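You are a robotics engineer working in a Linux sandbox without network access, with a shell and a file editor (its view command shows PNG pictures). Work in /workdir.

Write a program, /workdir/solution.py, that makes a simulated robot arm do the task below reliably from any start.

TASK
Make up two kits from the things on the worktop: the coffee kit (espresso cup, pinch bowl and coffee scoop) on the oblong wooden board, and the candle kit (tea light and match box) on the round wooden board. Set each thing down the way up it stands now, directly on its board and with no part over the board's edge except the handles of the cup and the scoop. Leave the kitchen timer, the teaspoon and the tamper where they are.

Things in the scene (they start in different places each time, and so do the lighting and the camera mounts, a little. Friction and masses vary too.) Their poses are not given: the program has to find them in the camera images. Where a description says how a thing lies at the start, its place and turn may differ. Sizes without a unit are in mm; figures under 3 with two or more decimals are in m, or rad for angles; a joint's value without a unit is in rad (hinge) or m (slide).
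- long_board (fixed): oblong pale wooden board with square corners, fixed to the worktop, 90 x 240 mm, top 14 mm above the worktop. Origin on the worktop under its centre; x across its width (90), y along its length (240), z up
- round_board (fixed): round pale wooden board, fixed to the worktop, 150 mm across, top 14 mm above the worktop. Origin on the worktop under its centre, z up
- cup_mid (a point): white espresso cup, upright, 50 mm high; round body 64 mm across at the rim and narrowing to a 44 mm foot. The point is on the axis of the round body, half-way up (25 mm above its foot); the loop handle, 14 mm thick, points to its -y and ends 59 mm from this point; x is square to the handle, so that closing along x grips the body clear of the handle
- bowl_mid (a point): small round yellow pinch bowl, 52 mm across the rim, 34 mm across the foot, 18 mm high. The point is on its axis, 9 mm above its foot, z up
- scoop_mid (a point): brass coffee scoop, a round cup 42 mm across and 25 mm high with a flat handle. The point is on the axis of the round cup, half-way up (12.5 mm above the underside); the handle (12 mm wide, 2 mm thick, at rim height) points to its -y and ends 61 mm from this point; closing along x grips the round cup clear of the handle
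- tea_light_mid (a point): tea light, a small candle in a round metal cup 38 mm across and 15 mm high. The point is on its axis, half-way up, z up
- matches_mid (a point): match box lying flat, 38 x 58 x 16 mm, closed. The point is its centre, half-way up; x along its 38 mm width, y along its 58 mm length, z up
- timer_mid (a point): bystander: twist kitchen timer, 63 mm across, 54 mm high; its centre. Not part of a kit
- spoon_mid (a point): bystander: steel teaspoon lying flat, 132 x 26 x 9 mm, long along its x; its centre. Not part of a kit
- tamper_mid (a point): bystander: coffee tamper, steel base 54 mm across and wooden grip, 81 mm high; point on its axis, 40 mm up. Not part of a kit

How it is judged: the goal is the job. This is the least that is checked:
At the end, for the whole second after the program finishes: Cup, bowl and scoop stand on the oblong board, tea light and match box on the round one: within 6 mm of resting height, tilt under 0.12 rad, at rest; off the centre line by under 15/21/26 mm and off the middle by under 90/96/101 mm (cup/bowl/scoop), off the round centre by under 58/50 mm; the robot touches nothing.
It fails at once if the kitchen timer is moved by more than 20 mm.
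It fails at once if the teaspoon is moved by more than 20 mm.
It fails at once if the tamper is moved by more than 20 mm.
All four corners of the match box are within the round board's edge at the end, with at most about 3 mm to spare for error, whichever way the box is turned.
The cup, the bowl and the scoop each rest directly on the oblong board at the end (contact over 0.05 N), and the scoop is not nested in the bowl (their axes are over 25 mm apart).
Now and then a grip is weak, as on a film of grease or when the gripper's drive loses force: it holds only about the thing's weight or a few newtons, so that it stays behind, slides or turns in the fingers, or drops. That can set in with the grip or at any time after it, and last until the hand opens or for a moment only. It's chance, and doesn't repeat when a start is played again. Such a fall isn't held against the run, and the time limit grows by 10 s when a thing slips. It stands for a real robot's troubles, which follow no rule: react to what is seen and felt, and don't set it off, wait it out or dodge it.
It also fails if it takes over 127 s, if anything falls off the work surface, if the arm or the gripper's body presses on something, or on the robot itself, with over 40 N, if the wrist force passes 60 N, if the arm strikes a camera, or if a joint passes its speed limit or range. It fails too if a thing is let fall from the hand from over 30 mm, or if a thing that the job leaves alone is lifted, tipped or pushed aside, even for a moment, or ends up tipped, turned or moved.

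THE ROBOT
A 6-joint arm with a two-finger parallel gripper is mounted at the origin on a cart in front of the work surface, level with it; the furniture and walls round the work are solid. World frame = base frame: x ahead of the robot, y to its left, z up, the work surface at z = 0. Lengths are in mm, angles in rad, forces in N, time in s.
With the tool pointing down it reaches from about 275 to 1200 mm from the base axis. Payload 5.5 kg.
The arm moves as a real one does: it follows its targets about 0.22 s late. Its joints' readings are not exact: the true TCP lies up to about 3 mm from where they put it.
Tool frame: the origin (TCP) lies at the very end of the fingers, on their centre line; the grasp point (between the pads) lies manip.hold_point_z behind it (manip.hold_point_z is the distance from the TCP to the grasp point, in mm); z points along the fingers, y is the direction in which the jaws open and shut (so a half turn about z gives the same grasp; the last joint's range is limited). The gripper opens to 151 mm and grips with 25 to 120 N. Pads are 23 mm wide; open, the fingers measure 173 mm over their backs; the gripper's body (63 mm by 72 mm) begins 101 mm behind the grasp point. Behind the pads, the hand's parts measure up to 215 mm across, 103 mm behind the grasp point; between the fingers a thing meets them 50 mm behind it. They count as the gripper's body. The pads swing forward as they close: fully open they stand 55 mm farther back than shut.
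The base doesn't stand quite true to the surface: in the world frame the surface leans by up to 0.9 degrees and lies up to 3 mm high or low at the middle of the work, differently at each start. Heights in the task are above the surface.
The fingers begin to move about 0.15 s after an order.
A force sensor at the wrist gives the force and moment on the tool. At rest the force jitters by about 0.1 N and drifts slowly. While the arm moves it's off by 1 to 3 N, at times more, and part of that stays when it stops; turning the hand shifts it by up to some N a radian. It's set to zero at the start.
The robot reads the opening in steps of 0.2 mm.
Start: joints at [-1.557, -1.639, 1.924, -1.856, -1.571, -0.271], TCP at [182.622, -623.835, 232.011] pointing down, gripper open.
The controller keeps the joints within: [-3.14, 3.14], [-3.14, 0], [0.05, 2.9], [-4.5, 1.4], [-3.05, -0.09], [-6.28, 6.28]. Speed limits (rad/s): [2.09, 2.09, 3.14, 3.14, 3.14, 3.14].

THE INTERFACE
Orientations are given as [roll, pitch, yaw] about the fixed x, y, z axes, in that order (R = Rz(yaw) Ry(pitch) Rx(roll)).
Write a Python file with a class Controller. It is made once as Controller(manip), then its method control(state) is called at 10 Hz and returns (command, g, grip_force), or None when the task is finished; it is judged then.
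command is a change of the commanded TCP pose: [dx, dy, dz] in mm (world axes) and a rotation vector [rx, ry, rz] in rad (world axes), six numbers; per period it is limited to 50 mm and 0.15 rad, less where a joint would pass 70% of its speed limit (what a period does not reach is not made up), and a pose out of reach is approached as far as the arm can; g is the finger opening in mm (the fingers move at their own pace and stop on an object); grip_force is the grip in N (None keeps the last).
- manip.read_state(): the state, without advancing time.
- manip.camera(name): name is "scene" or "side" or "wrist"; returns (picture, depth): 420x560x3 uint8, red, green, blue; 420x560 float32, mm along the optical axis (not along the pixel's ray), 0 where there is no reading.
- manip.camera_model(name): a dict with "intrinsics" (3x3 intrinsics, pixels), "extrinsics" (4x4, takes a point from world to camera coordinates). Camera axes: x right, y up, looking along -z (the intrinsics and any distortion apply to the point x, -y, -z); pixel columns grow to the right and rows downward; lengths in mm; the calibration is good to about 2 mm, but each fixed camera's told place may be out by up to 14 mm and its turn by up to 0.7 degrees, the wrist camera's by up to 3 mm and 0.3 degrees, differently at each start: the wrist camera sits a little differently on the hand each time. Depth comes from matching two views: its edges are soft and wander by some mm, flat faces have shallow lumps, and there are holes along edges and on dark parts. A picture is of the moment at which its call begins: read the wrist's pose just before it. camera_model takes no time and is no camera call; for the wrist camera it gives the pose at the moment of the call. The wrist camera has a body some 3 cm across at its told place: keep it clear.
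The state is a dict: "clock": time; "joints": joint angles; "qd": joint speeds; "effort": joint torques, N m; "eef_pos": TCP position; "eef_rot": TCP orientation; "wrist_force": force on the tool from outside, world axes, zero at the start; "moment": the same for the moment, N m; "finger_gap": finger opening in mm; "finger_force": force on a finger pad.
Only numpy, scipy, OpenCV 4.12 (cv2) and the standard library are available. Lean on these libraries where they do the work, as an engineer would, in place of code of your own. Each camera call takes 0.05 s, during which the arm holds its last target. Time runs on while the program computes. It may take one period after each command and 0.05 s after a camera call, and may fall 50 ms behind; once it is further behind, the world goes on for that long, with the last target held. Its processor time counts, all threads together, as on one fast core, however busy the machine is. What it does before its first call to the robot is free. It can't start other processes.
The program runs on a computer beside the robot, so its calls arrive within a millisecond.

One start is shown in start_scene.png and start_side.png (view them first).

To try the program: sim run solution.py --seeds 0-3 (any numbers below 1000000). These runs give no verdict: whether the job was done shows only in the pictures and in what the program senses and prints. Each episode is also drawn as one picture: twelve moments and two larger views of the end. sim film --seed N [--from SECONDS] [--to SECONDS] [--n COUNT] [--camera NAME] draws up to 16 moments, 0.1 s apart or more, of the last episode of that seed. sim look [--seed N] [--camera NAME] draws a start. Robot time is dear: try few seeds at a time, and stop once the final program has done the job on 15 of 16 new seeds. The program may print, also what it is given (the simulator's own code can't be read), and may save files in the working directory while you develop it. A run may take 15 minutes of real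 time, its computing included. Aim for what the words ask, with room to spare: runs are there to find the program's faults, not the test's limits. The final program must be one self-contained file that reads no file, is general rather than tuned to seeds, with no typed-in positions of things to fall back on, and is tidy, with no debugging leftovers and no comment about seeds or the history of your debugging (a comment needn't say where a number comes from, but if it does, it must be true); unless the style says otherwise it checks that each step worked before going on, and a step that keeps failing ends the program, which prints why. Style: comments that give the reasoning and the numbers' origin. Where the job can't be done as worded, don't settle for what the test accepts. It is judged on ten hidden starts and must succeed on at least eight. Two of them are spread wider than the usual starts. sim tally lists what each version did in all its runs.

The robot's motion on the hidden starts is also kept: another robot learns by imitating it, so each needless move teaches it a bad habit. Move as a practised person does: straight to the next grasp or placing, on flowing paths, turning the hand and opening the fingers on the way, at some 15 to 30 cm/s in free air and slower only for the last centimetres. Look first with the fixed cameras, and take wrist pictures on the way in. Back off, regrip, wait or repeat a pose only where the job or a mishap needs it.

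View /workdir/start_scene.png

View /workdir/start_side.png

```bash
cd /workdir; ls -la; sim --help; sim run --help; sim look --help; sim film --help; nproc; python3 -c "import cv2,scipy,sys;print(sys.version)"
```

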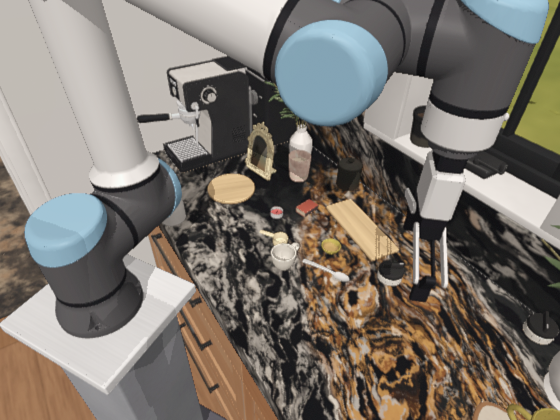

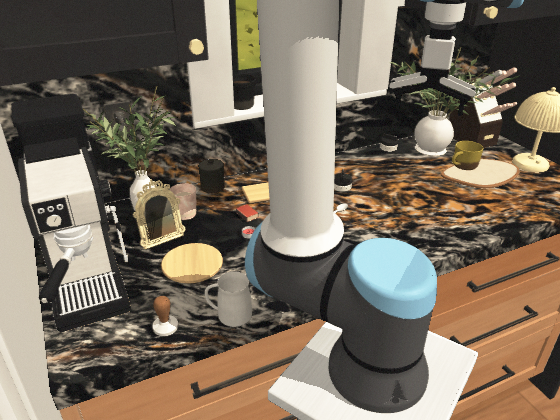

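```text
total 792
drwxr-xr-x  3 agent agent   4096 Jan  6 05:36 .
drwxr-xr-x 23 root  root    4096 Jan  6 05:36 ..
drwxr-xr-x  2 agent agent   4096 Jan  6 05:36 pics
-rw-r--r--  1 agent agent 362300 Jan  1  1970 start_scene.png
-rw-r--r--  1 agent agent 433166 Jan  1  1970 start_side.png
usage: sim [-h] {run,look,film,tally} ...

positional arguments:
  {run,look,film,tally}

options:
  -h, --help            show this help message and exit
usage: sim run [-h] [--seeds SEEDS] [--film] program

positional arguments:
  program

options:
  -h, --help     show this help message and exit
  --seeds SEEDS
  --film
usage: sim look [-h] [--seed SEED] [--camera CAMERA]

options:
  -h, --help       show this help message and exit
  --seed SEED
  --camera CAMERA
usage: sim film [-h] [--seed SEED] [--from START] [--to STOP] [--n N]
                [--camera CAMERA]

options:
  -h, --help       show this help message and exit
  --seed SEED
  --from START
  --to STOP
  --n N
  --camera CAMERA
4
3.13.15 (main, Aug  5 2026, 12:25:43) [GCC 15.3.0]
```

```bash
cd /workdir; mkdir -p data; cat > probe.py <<'E'
import numpy as np, pickle, time, os
class Controller:
    def __init__(s, manip):
        s.m=manip
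        print([a for a in dir(manip) if not a.startswith('_')], manip.hold_point_z)
    def control(s, st):
        d={'st':st}
        for n in ('scene','side','wrist'):
            mod=s.m.camera_model(n); im,dp=s.m.camera(n)
            d[n]=(im,dp,mod)
            print(n,mod, np.linalg.inv(mod['extrinsics'])[:3,3])
        print(st)
        k=len([f for f in os.listdir('/workdir/data') if f.startswith('s')])
        pickle.dump(d,open('/workdir/data/s%d_%d.pkl'%(k,os.getpid()),'wb'))
        return None
E
time sim run probe.py --seeds 0; ls data pics; for i in 1 2 3; do sim look --seed $i; done
```

```text
seed 0: ran (1.45 s)
  peaks (forces smoothed over 0.04 s; joint_speed as a share of its limit): {'wrist_N': 0.04, 'joint_speed': 0.0}
  printed:
    ['Unreachable', 'camera', 'camera_model', 'hold_point_z', 'read_state'] 18.0
    scene {'intrinsics': array([[396.86038611,   0.        , 278.44832283],
           [  0.        , 396.86038611, 220.74186327],
           [  0.        ,   0.        ,   1.        ]]), 'extrinsics': array([[ 4.31606459e-01, -9.01213836e-01, -3.91086384e-02,
            -4.11090951e+02],
           [ 6.13591308e-01,  2.61527081e-01,  7.45056570e-01,
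            -2.12417208e+02],
           [-6.61227322e-01, -3.45567949e-01,  6.65853754e-01,
            -9.35565880e+02],
           [ 0.00000000e+00,  0.00000000e+00,  0.00000000e+00,
             1.00000000e+00]])} [-310.85485875 -638.22958294  765.13568206]
    side {'intrinsics': array([[502.66310983,   0.        , 281.40256507],
           [  0.        , 502.66310983, 210.52294117],
           [  0.        ,   0.        ,   1.        ]]), 'extrinsics': array([[-8.36198379e-01, -5.48241283e-01, -1.42746822e-02,
             1.88092719e+02],
           [ 2.93954432e-01, -4.70020414e-01,  8.32268948e-01,
            -2.79833683e+02],
           [-4.62993588e-01,  6.91745840e-01,  5.54188263e-01,
            -9.90254618e+02],
           [ 0.00000000e+00,  0.00000000e+00,  0.00000000e+00,
             1.00000000e+00]])} [-218.94035999  656.5971622   784.36933557]
    wrist {'intrinsics': array([[298.98095401,   0.        , 279.29963853],
           [  0.        , 298.98095401, 212.70399948],
           [  0.        ,   0.        ,   1.        ]]), 'extrinsics': array([[-9.59732395e-01, -2.80915873e-01, -5.34405388e-05,
            -1.26122472e+01],
           [ 2.64175887e-01, -9.02476504e-01, -3.40216490e-01,
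            -5.43402908e+02],
           [ 9.55239837e-02, -3.26530905e-01,  9.40347136e-01,
            -6.80895016e+02],
           [ 0.00000000e+00,  0.00000000e+00,  0.00000000e+00,
             1.00000000e+00]])} [ 196.49136742 -716.28460258  455.40237385]
    {'clock': 0.0, 'joints': array([-1.55700718, -1.63870376,  1.92421367, -1.85629732, -1.57080095,
           -0.27101872]), 'qd': array([ 0.00029446, -0.00012711, -0.00098699, -0.00073848, -0.00099612,
            0.00016592]), 'effort': array([-2.60196539e-01, -3.92935515e+01, -4.73536545e+01, -4.56939284e+00,
           -1.15871683e-02,  2.84488567e-03]), 'eef_pos': array([ 182.61728906, -623.8272863 ,  232.00377768]), 'eef_rot': array([ 3.14159059e+00,  9.82192559e-06, -1.28598846e+00]), 'wrist_force': array([0., 0., 0.]), 'moment': array([-6.73817462e-05, -9.48082696e-04,  5.73505083e-04]), 'finger_force': 0.0, 'finger_gap': 150.72}
1 run
data:
s0_865.pkl

pics:
picture: /workdir/pics/look_1.png
picture: /workdir/pics/look_2.png
picture: /workdir/pics/look_3.png

real	0m8.828s
user	0m0.021s
sys	0m0.016s
```

```bash
cd /workdir; for i in 4 5 6; do sim look --seed $i; done; sim look --seed 1 --camera side;  sim look --seed 1 --camera wrist; ls pics; python3 -c "
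import cv2
print(cv2.imread('pics/look_1.png').shape)"
```

View /workdir/pics/look_2.png

```text
picture: /workdir/pics/look_4.png
picture: /workdir/pics/look_5.png
picture: /workdir/pics/look_6.png
picture: /workdir/pics/look_7.png
picture: /workdir/pics/look_8.png
look_1.png
look_2.png
look_3.png
look_4.png
look_5.png
look_6.png
look_7.png
look_8.png
(420, 560, 3)
```

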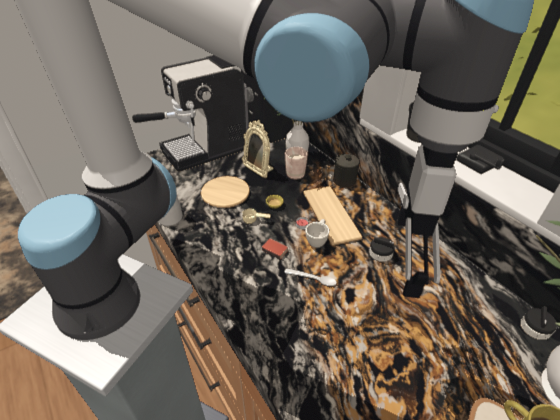

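```bash
cd /workdir; ls data pics; cat > v.py <<'E'
import cv2,numpy as np,pickle,glob
ims=[cv2.resize(cv2.imread(f'pics/look_{i}.png')[120:330,150:450],None,fx=2,fy=2,interpolation=cv2.INTER_CUBIC) for i in range(1,7)]
cv2.imwrite('a.png',np.vstack([np.hstack(ims[:3]),np.hstack(ims[3:])]))
d=pickle.load(open(glob.glob('data/s0*')[0],'rb'))
def cloud(dp,mod):
    K=mod['intrinsics'];T=np.linalg.inv(mod['extrinsics'])
    v,u=np.mgrid[:420,:560]
    p=np.stack([(u-K[0,2])/K[0,0]*dp,-(v-K[1,2])/K[1,1]*dp,-dp],-1)
    return p@T[:3,:3].T+T[:3,3]
rows=[]
for n in('scene','side','wrist'):
    im,dp,mod=d[n];P=cloud(dp,mod)
    z=cv2.applyColorMap(np.clip((P[...,2]+20)*255/100,0,255).astype('u1'),cv2.COLORMAP_TURBO);z[dp==0]=0
    rows.append(np.vstack([im[...,::-1],z]))
cv2.imwrite('b.png',np.hstack(rows))
E
python3 v.py; python3 -c "import matplotlib"
```

View /workdir/a.png

View /workdir/b.png

```text
data:
s0_865.pkl

pics:
look_1.png
look_2.png
look_3.png
look_4.png
look_5.png
look_6.png
look_7.png
look_8.png
Traceback (most recent call last):
  File "<string>", line 1, in <module>
    import matplotlib
ModuleNotFoundError: No module named 'matplotlib'
```

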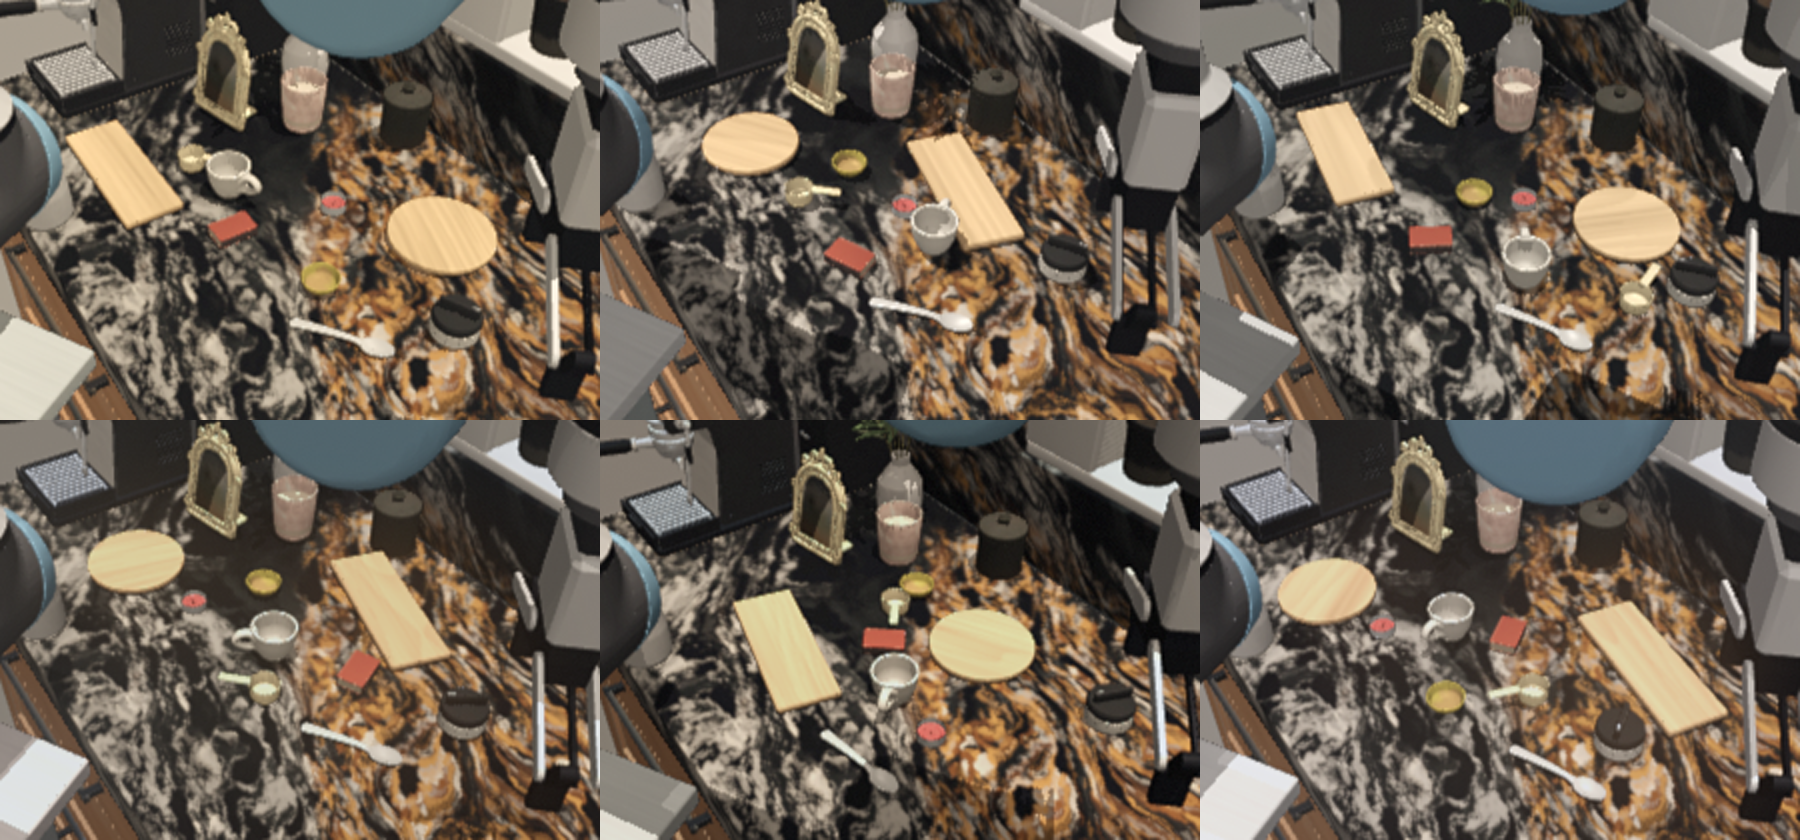

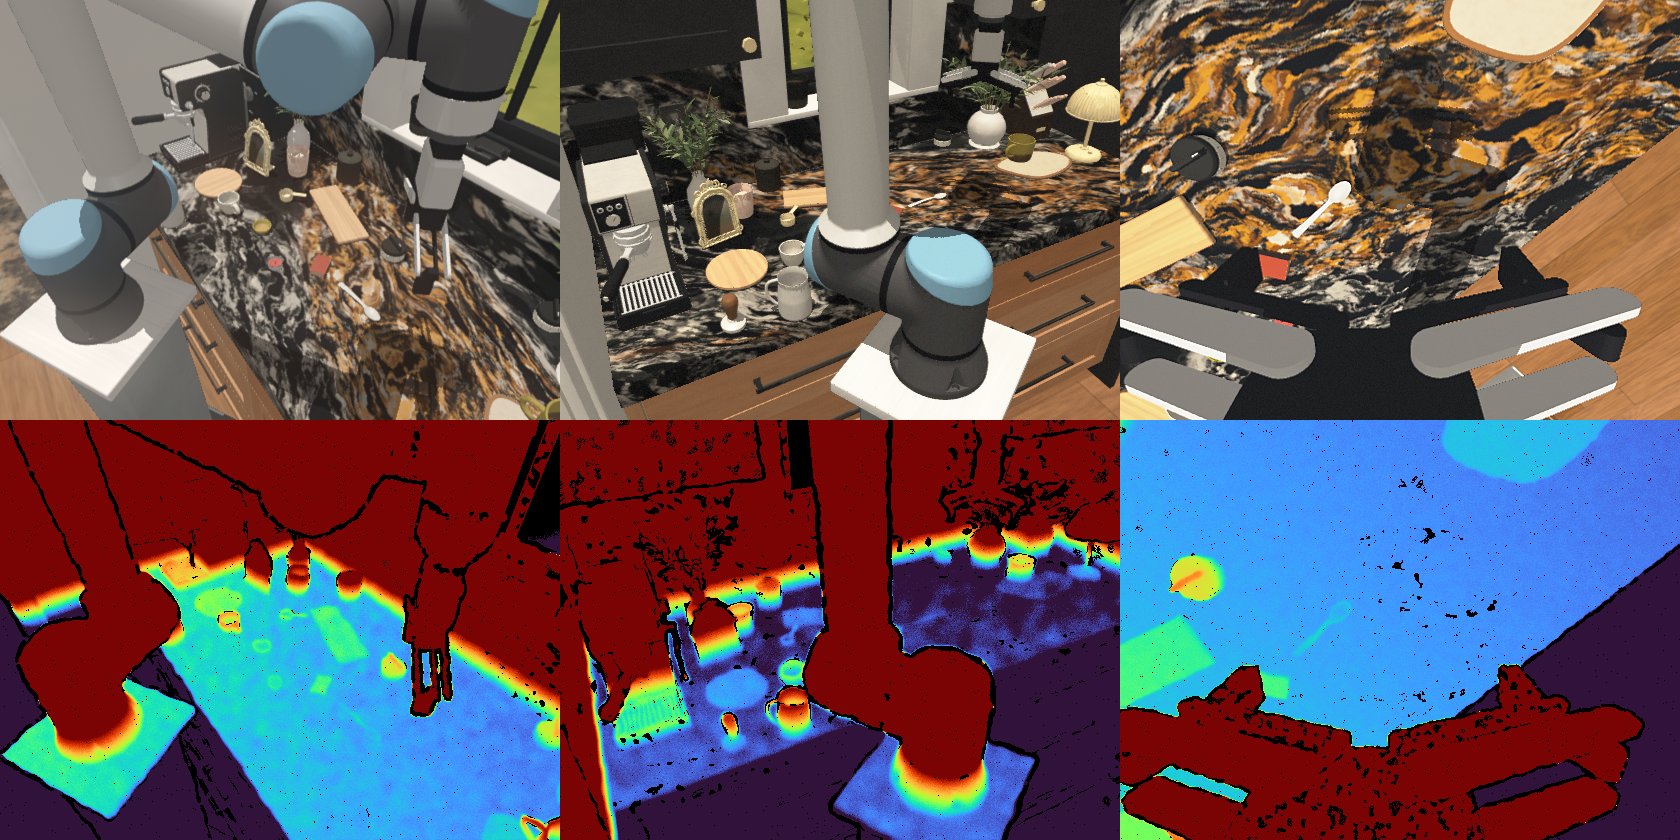

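```bash
cd /workdir; cat > lib.py <<'E'
import cv2,numpy as np,pickle,glob
def cloud(dp,mod):
    K=mod['intrinsics'];T=np.linalg.inv(mod['extrinsics'])
    v,u=np.mgrid[:420,:560]
    p=np.stack([(u-K[0,2])/K[0,0]*dp,-(v-K[1,2])/K[1,1]*dp,-dp],-1)
    return p@T[:3,:3].T+T[:3,3]
E
cat > v.py <<'E'
from lib import *
from scipy.spatial.transform import Rotation as R
d=pickle.load(open(glob.glob('data/s0*')[0],'rb'))
res=4
C=np.zeros((250,450,3),'u1');Z=np.full((250,450),-99.)
for n in('side','scene'):
    im,dp,mod=d[n];P=cloud(dp,mod)[dp>0];c=im[dp>0]
    o=np.argsort(P[:,2]);P=P[o];c=c[o]
    i=((1100-P[:,0])/res).astype(int);j=((900-P[:,1])/res).astype(int)
    k=(i>=0)&(i<250)&(j>=0)&(j<450)&(P[:,2]>-40);i=i[k];j=j[k];P=P[k];c=c[k]
    k=P[:,2]>Z[i,j];Z[i[k],j[k]]=P[k,2];C[i[k],j[k]]=c[k,::-1]
z=cv2.applyColorMap(np.clip((Z+20)*255/600,0,255).astype('u1'),cv2.COLORMAP_TURBO);z[Z<-90]=0
out=[]
for a in (C,z):
    a=cv2.resize(a,None,fx=3,fy=3,interpolation=0)
    for x in range(200,1100,100): y=int((1100-x)*.75);cv2.line(a,(0,y),(1350,y),(90,90,90));cv2.putText(a,str(x),(0,y),0,.4,(255,255,255))
    for x in range(-800,900,100): y=int((900-x)*.75);cv2.line(a,(y,0),(y,750),(90,90,90));cv2.putText(a,str(x),(y,10),0,.4,(255,255,255))
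    out.append(a)
cv2.imwrite('a.png',np.vstack(out))
st=d['st'];T=np.eye(4);T[:3,:3]=R.from_euler('xyz',st['eef_rot']).as_matrix();T[:3,3]=st['eef_pos']
print(np.round(np.linalg.inv(T)@np.linalg.inv(d['wrist'][2]['extrinsics']),3))
E
python3 v.py
```

View /workdir/a.png

```text
[[  -0.       0.94     0.34    92.629]
 [   1.       0.       0.      12.663]
 [   0.       0.34    -0.94  -223.399]
 [   0.       0.       0.       1.   ]]
```

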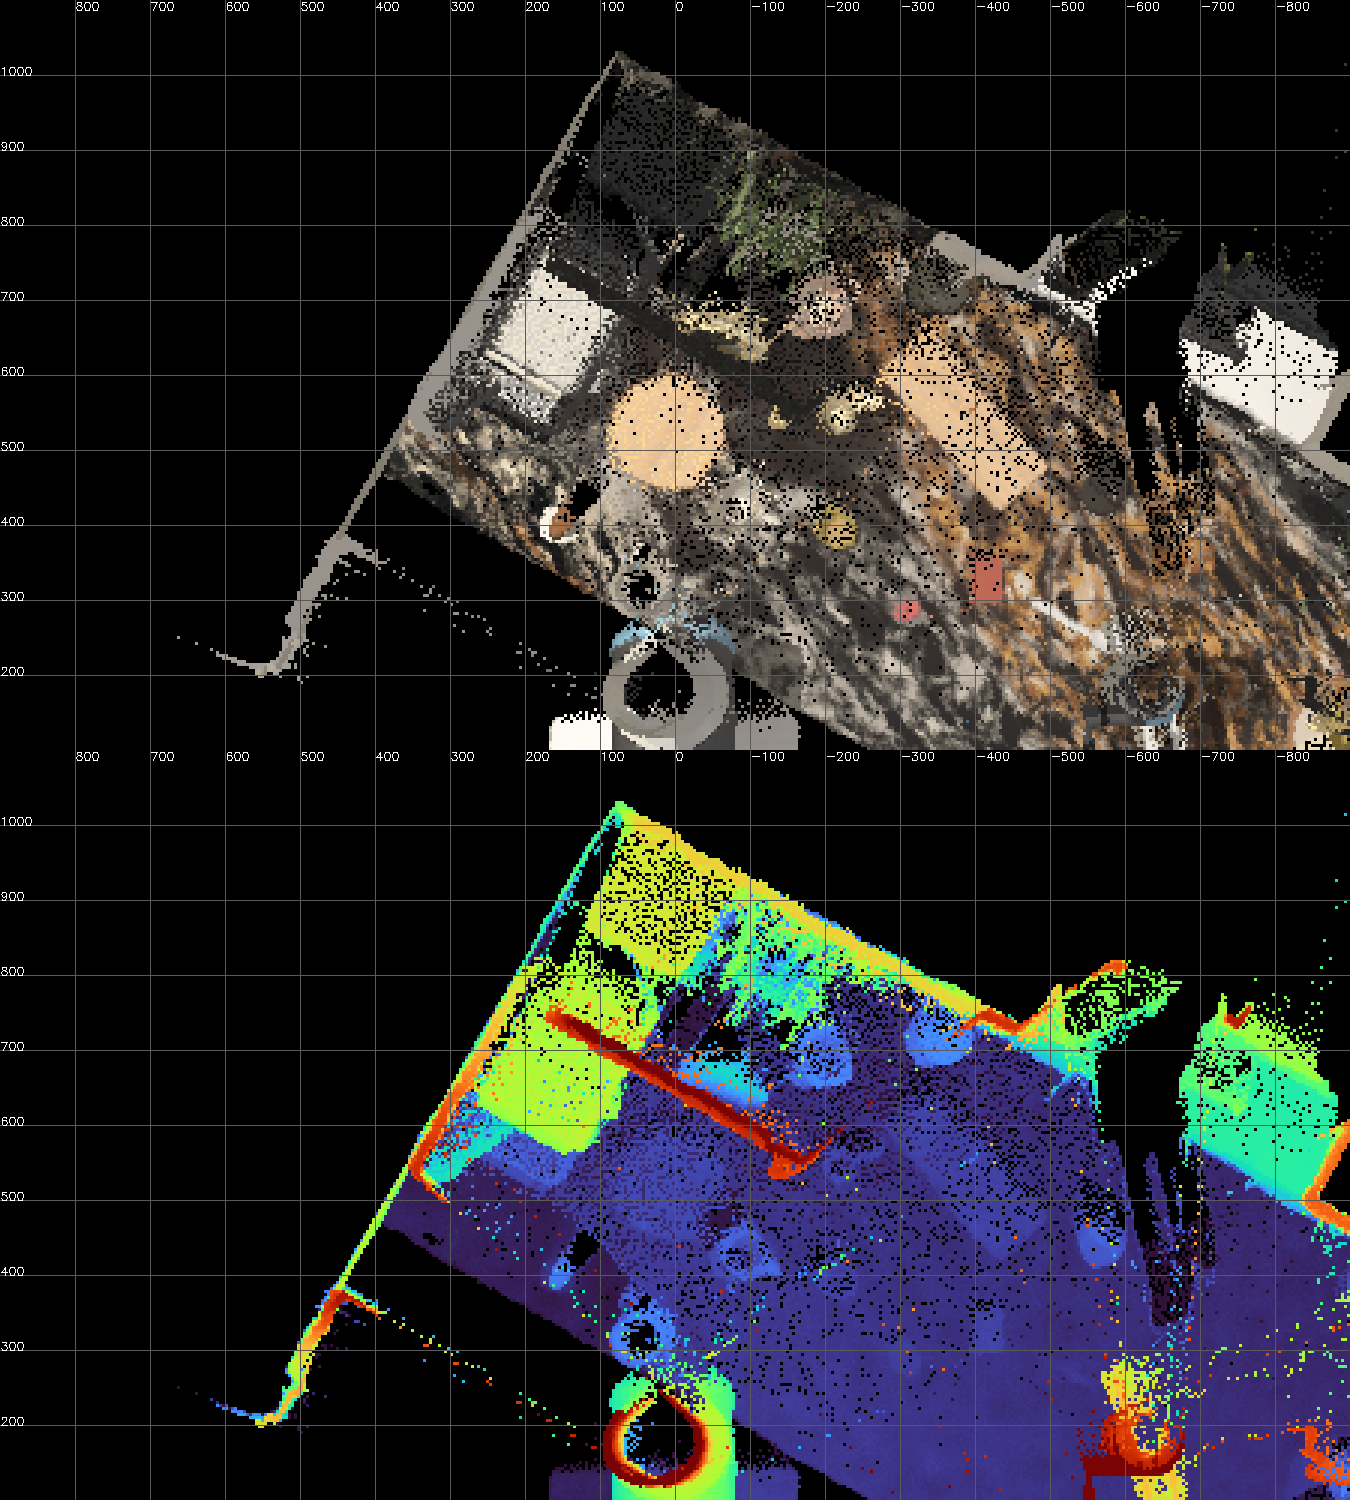

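```bash
cd /workdir; cat > v.py <<'E'
from lib import *
d=pickle.load(open(glob.glob('data/s0*')[0],'rb'))
im,dp,mod=d['side'];P=cloud(dp,mod)
for u in (20,100,170,188,196):
    print(u,[(v,tuple(P[v,u].astype(int).tolist())) for v in range(30,100,7)])
E
python3 v.py
cat > probe.py <<'E'
import numpy as np, pickle, time, os
from scipy.spatial.transform import Rotation as R
class Controller:
    def __init__(s, manip):
        s.m=manip; s.gen=None; s.pics=[]; s.log=[]
    def snap(s,n):
        st=s.m.read_state(); mod=s.m.camera_model(n); im,dp=s.m.camera(n); s.pics.append((n,im,dp,mod,st))
    def go(s,p,n,g):
        p=np.array(p,float);p0=s.c.copy()
        for i in range(1,n+1):
            t=i/n;q=p0+(p-p0)*(3*t*t-2*t**3);d=q-s.c;s.c=q
            yield [d[0],d[1],d[2],0,0,d[3]],g,40
    def run(s):
        s.c=np.r_[s.st['eef_pos'],s.st['eef_rot'][2]]
        for n in('scene','side','wrist'): s.snap(n)
        yield from s.go([330,-380,200,-0.9],18,80); s.snap('wrist')
        yield from s.go(s.c,6,80); s.snap('wrist')
        yield from s.go([410,-260,110,-0.5],12,65)
        yield from s.go(s.c,6,65)
        for n in('wrist','scene','side'): s.snap(n)
        yield from s.go([420,-220,90,-1.5],12,0)
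        yield from s.go(s.c,6,0)
        for n in('wrist','scene','side'): s.snap(n)
        pickle.dump((s.pics,s.log),open('/workdir/data/p_%d.pkl'%(abs(s.pics[0][3]['extrinsics'][0,3])*1000),'wb'))
        print(abs(s.pics[0][3]['extrinsics'][0,3])*1000)
    def control(s, st):
        s.st=st
        if s.gen is None: s.gen=s.run()
        r=next(s.gen,None); s.log.append((st,s.c.copy(),r)); return r
E
time sim run probe.py --seeds 0-5
```

```text
20 [(30, (725, 115, 551)), (37, (728, 117, 538)), (44, (724, 123, 527)), (51, (721, 129, 516)), (58, (-218, 656, 784)), (65, (719, 138, 492)), (72, (725, 139, 478)), (79, (731, 140, 463)), (86, (986, 7, 361)), (93, (987, 11, 344))]
100 [(30, (651, -5, 534)), (37, (652, -3, 521)), (44, (-218, 656, 784)), (51, (-218, 656, 784)), (58, (650, 8, 482)), (65, (652, 10, 468)), (72, (-218, 656, 784)), (79, (890, -156, 347)), (86, (-218, 656, 784)), (93, (893, -149, 311))]
170 [(30, (574, -121, 519)), (37, (574, -118, 505)), (44, (575, -116, 491)), (51, (579, -117, 475)), (58, (580, -116, 460)), (65, (796, -320, 355)), (72, (-218, 656, 784)), (79, (-218, 656, 784)), (86, (796, -310, 298)), (93, (799, -309, 278))]
188 [(30, (556, -155, 513)), (37, (542, -139, 504)), (44, (538, -132, 492)), (51, (547, -139, 474)), (58, (-218, 656, 784)), (65, (765, -358, 349)), (72, (773, -363, 327)), (79, (773, -360, 307)), (86, (770, -354, 289)), (93, (776, -357, 267))]
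196 [(30, (-218, 656, 784)), (37, (555, -177, 494)), (44, (534, -151, 488)), (51, (533, -149, 474)), (58, (575, -191, 441)), (65, (760, -385, 343)), (72, (762, -384, 323)), (79, (765, -384, 302)), (86, (761, -377, 284)), (93, (761, -374, 264))]
seed 0: ran (7.85 s)
  peaks (forces smoothed over 0.04 s; joint_speed as a share of its limit): {'wrist_N': 0.84, 'joint_speed': 0.4}
  printed:
    411090.95131341583
seed 1: ran (7.85 s)
  peaks (forces smoothed over 0.04 s; joint_speed as a share of its limit): {'wrist_N': 0.84, 'joint_speed': 0.4}
  printed:
    408548.1188503437
seed 2: ran (7.85 s)
  peaks (forces smoothed over 0.04 s; joint_speed as a share of its limit): {'wrist_N': 0.85, 'joint_speed': 0.4}
  printed:
    411319.2538390476
seed 3: ran (7.85 s)
  peaks (forces smoothed over 0.04 s; joint_speed as a share of its limit): {'wrist_N': 0.86, 'joint_speed': 0.4}
  printed:
    403270.5997989706
seed 4: ran (7.85 s)
  peaks (forces smoothed over 0.04 s; joint_speed as a share of its limit): {'wrist_N': 0.84, 'joint_speed': 0.4}
  printed:
    409336.25249039574
seed 5: ran (7.85 s)
  peaks (forces smoothed over 0.04 s; joint_speed as a share of its limit): {'wrist_N': 0.84, 'joint_speed': 0.4}
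  printed:
    401760.43951020343
seed 0 drawn, picture: /workdir/pics/film_7_0.png
seed 1 drawn, picture: /workdir/pics/film_7_1.png
seed 2 drawn, picture: /workdir/pics/film_7_2.png
seed 3 drawn, picture: /workdir/pics/film_7_3.png
seed 4 drawn, picture: /workdir/pics/film_7_4.png
seed 5 drawn, picture: /workdir/pics/film_7_5.png
6 run

real	0m57.156s
user	0m0.033s
sys	0m0.018s
```

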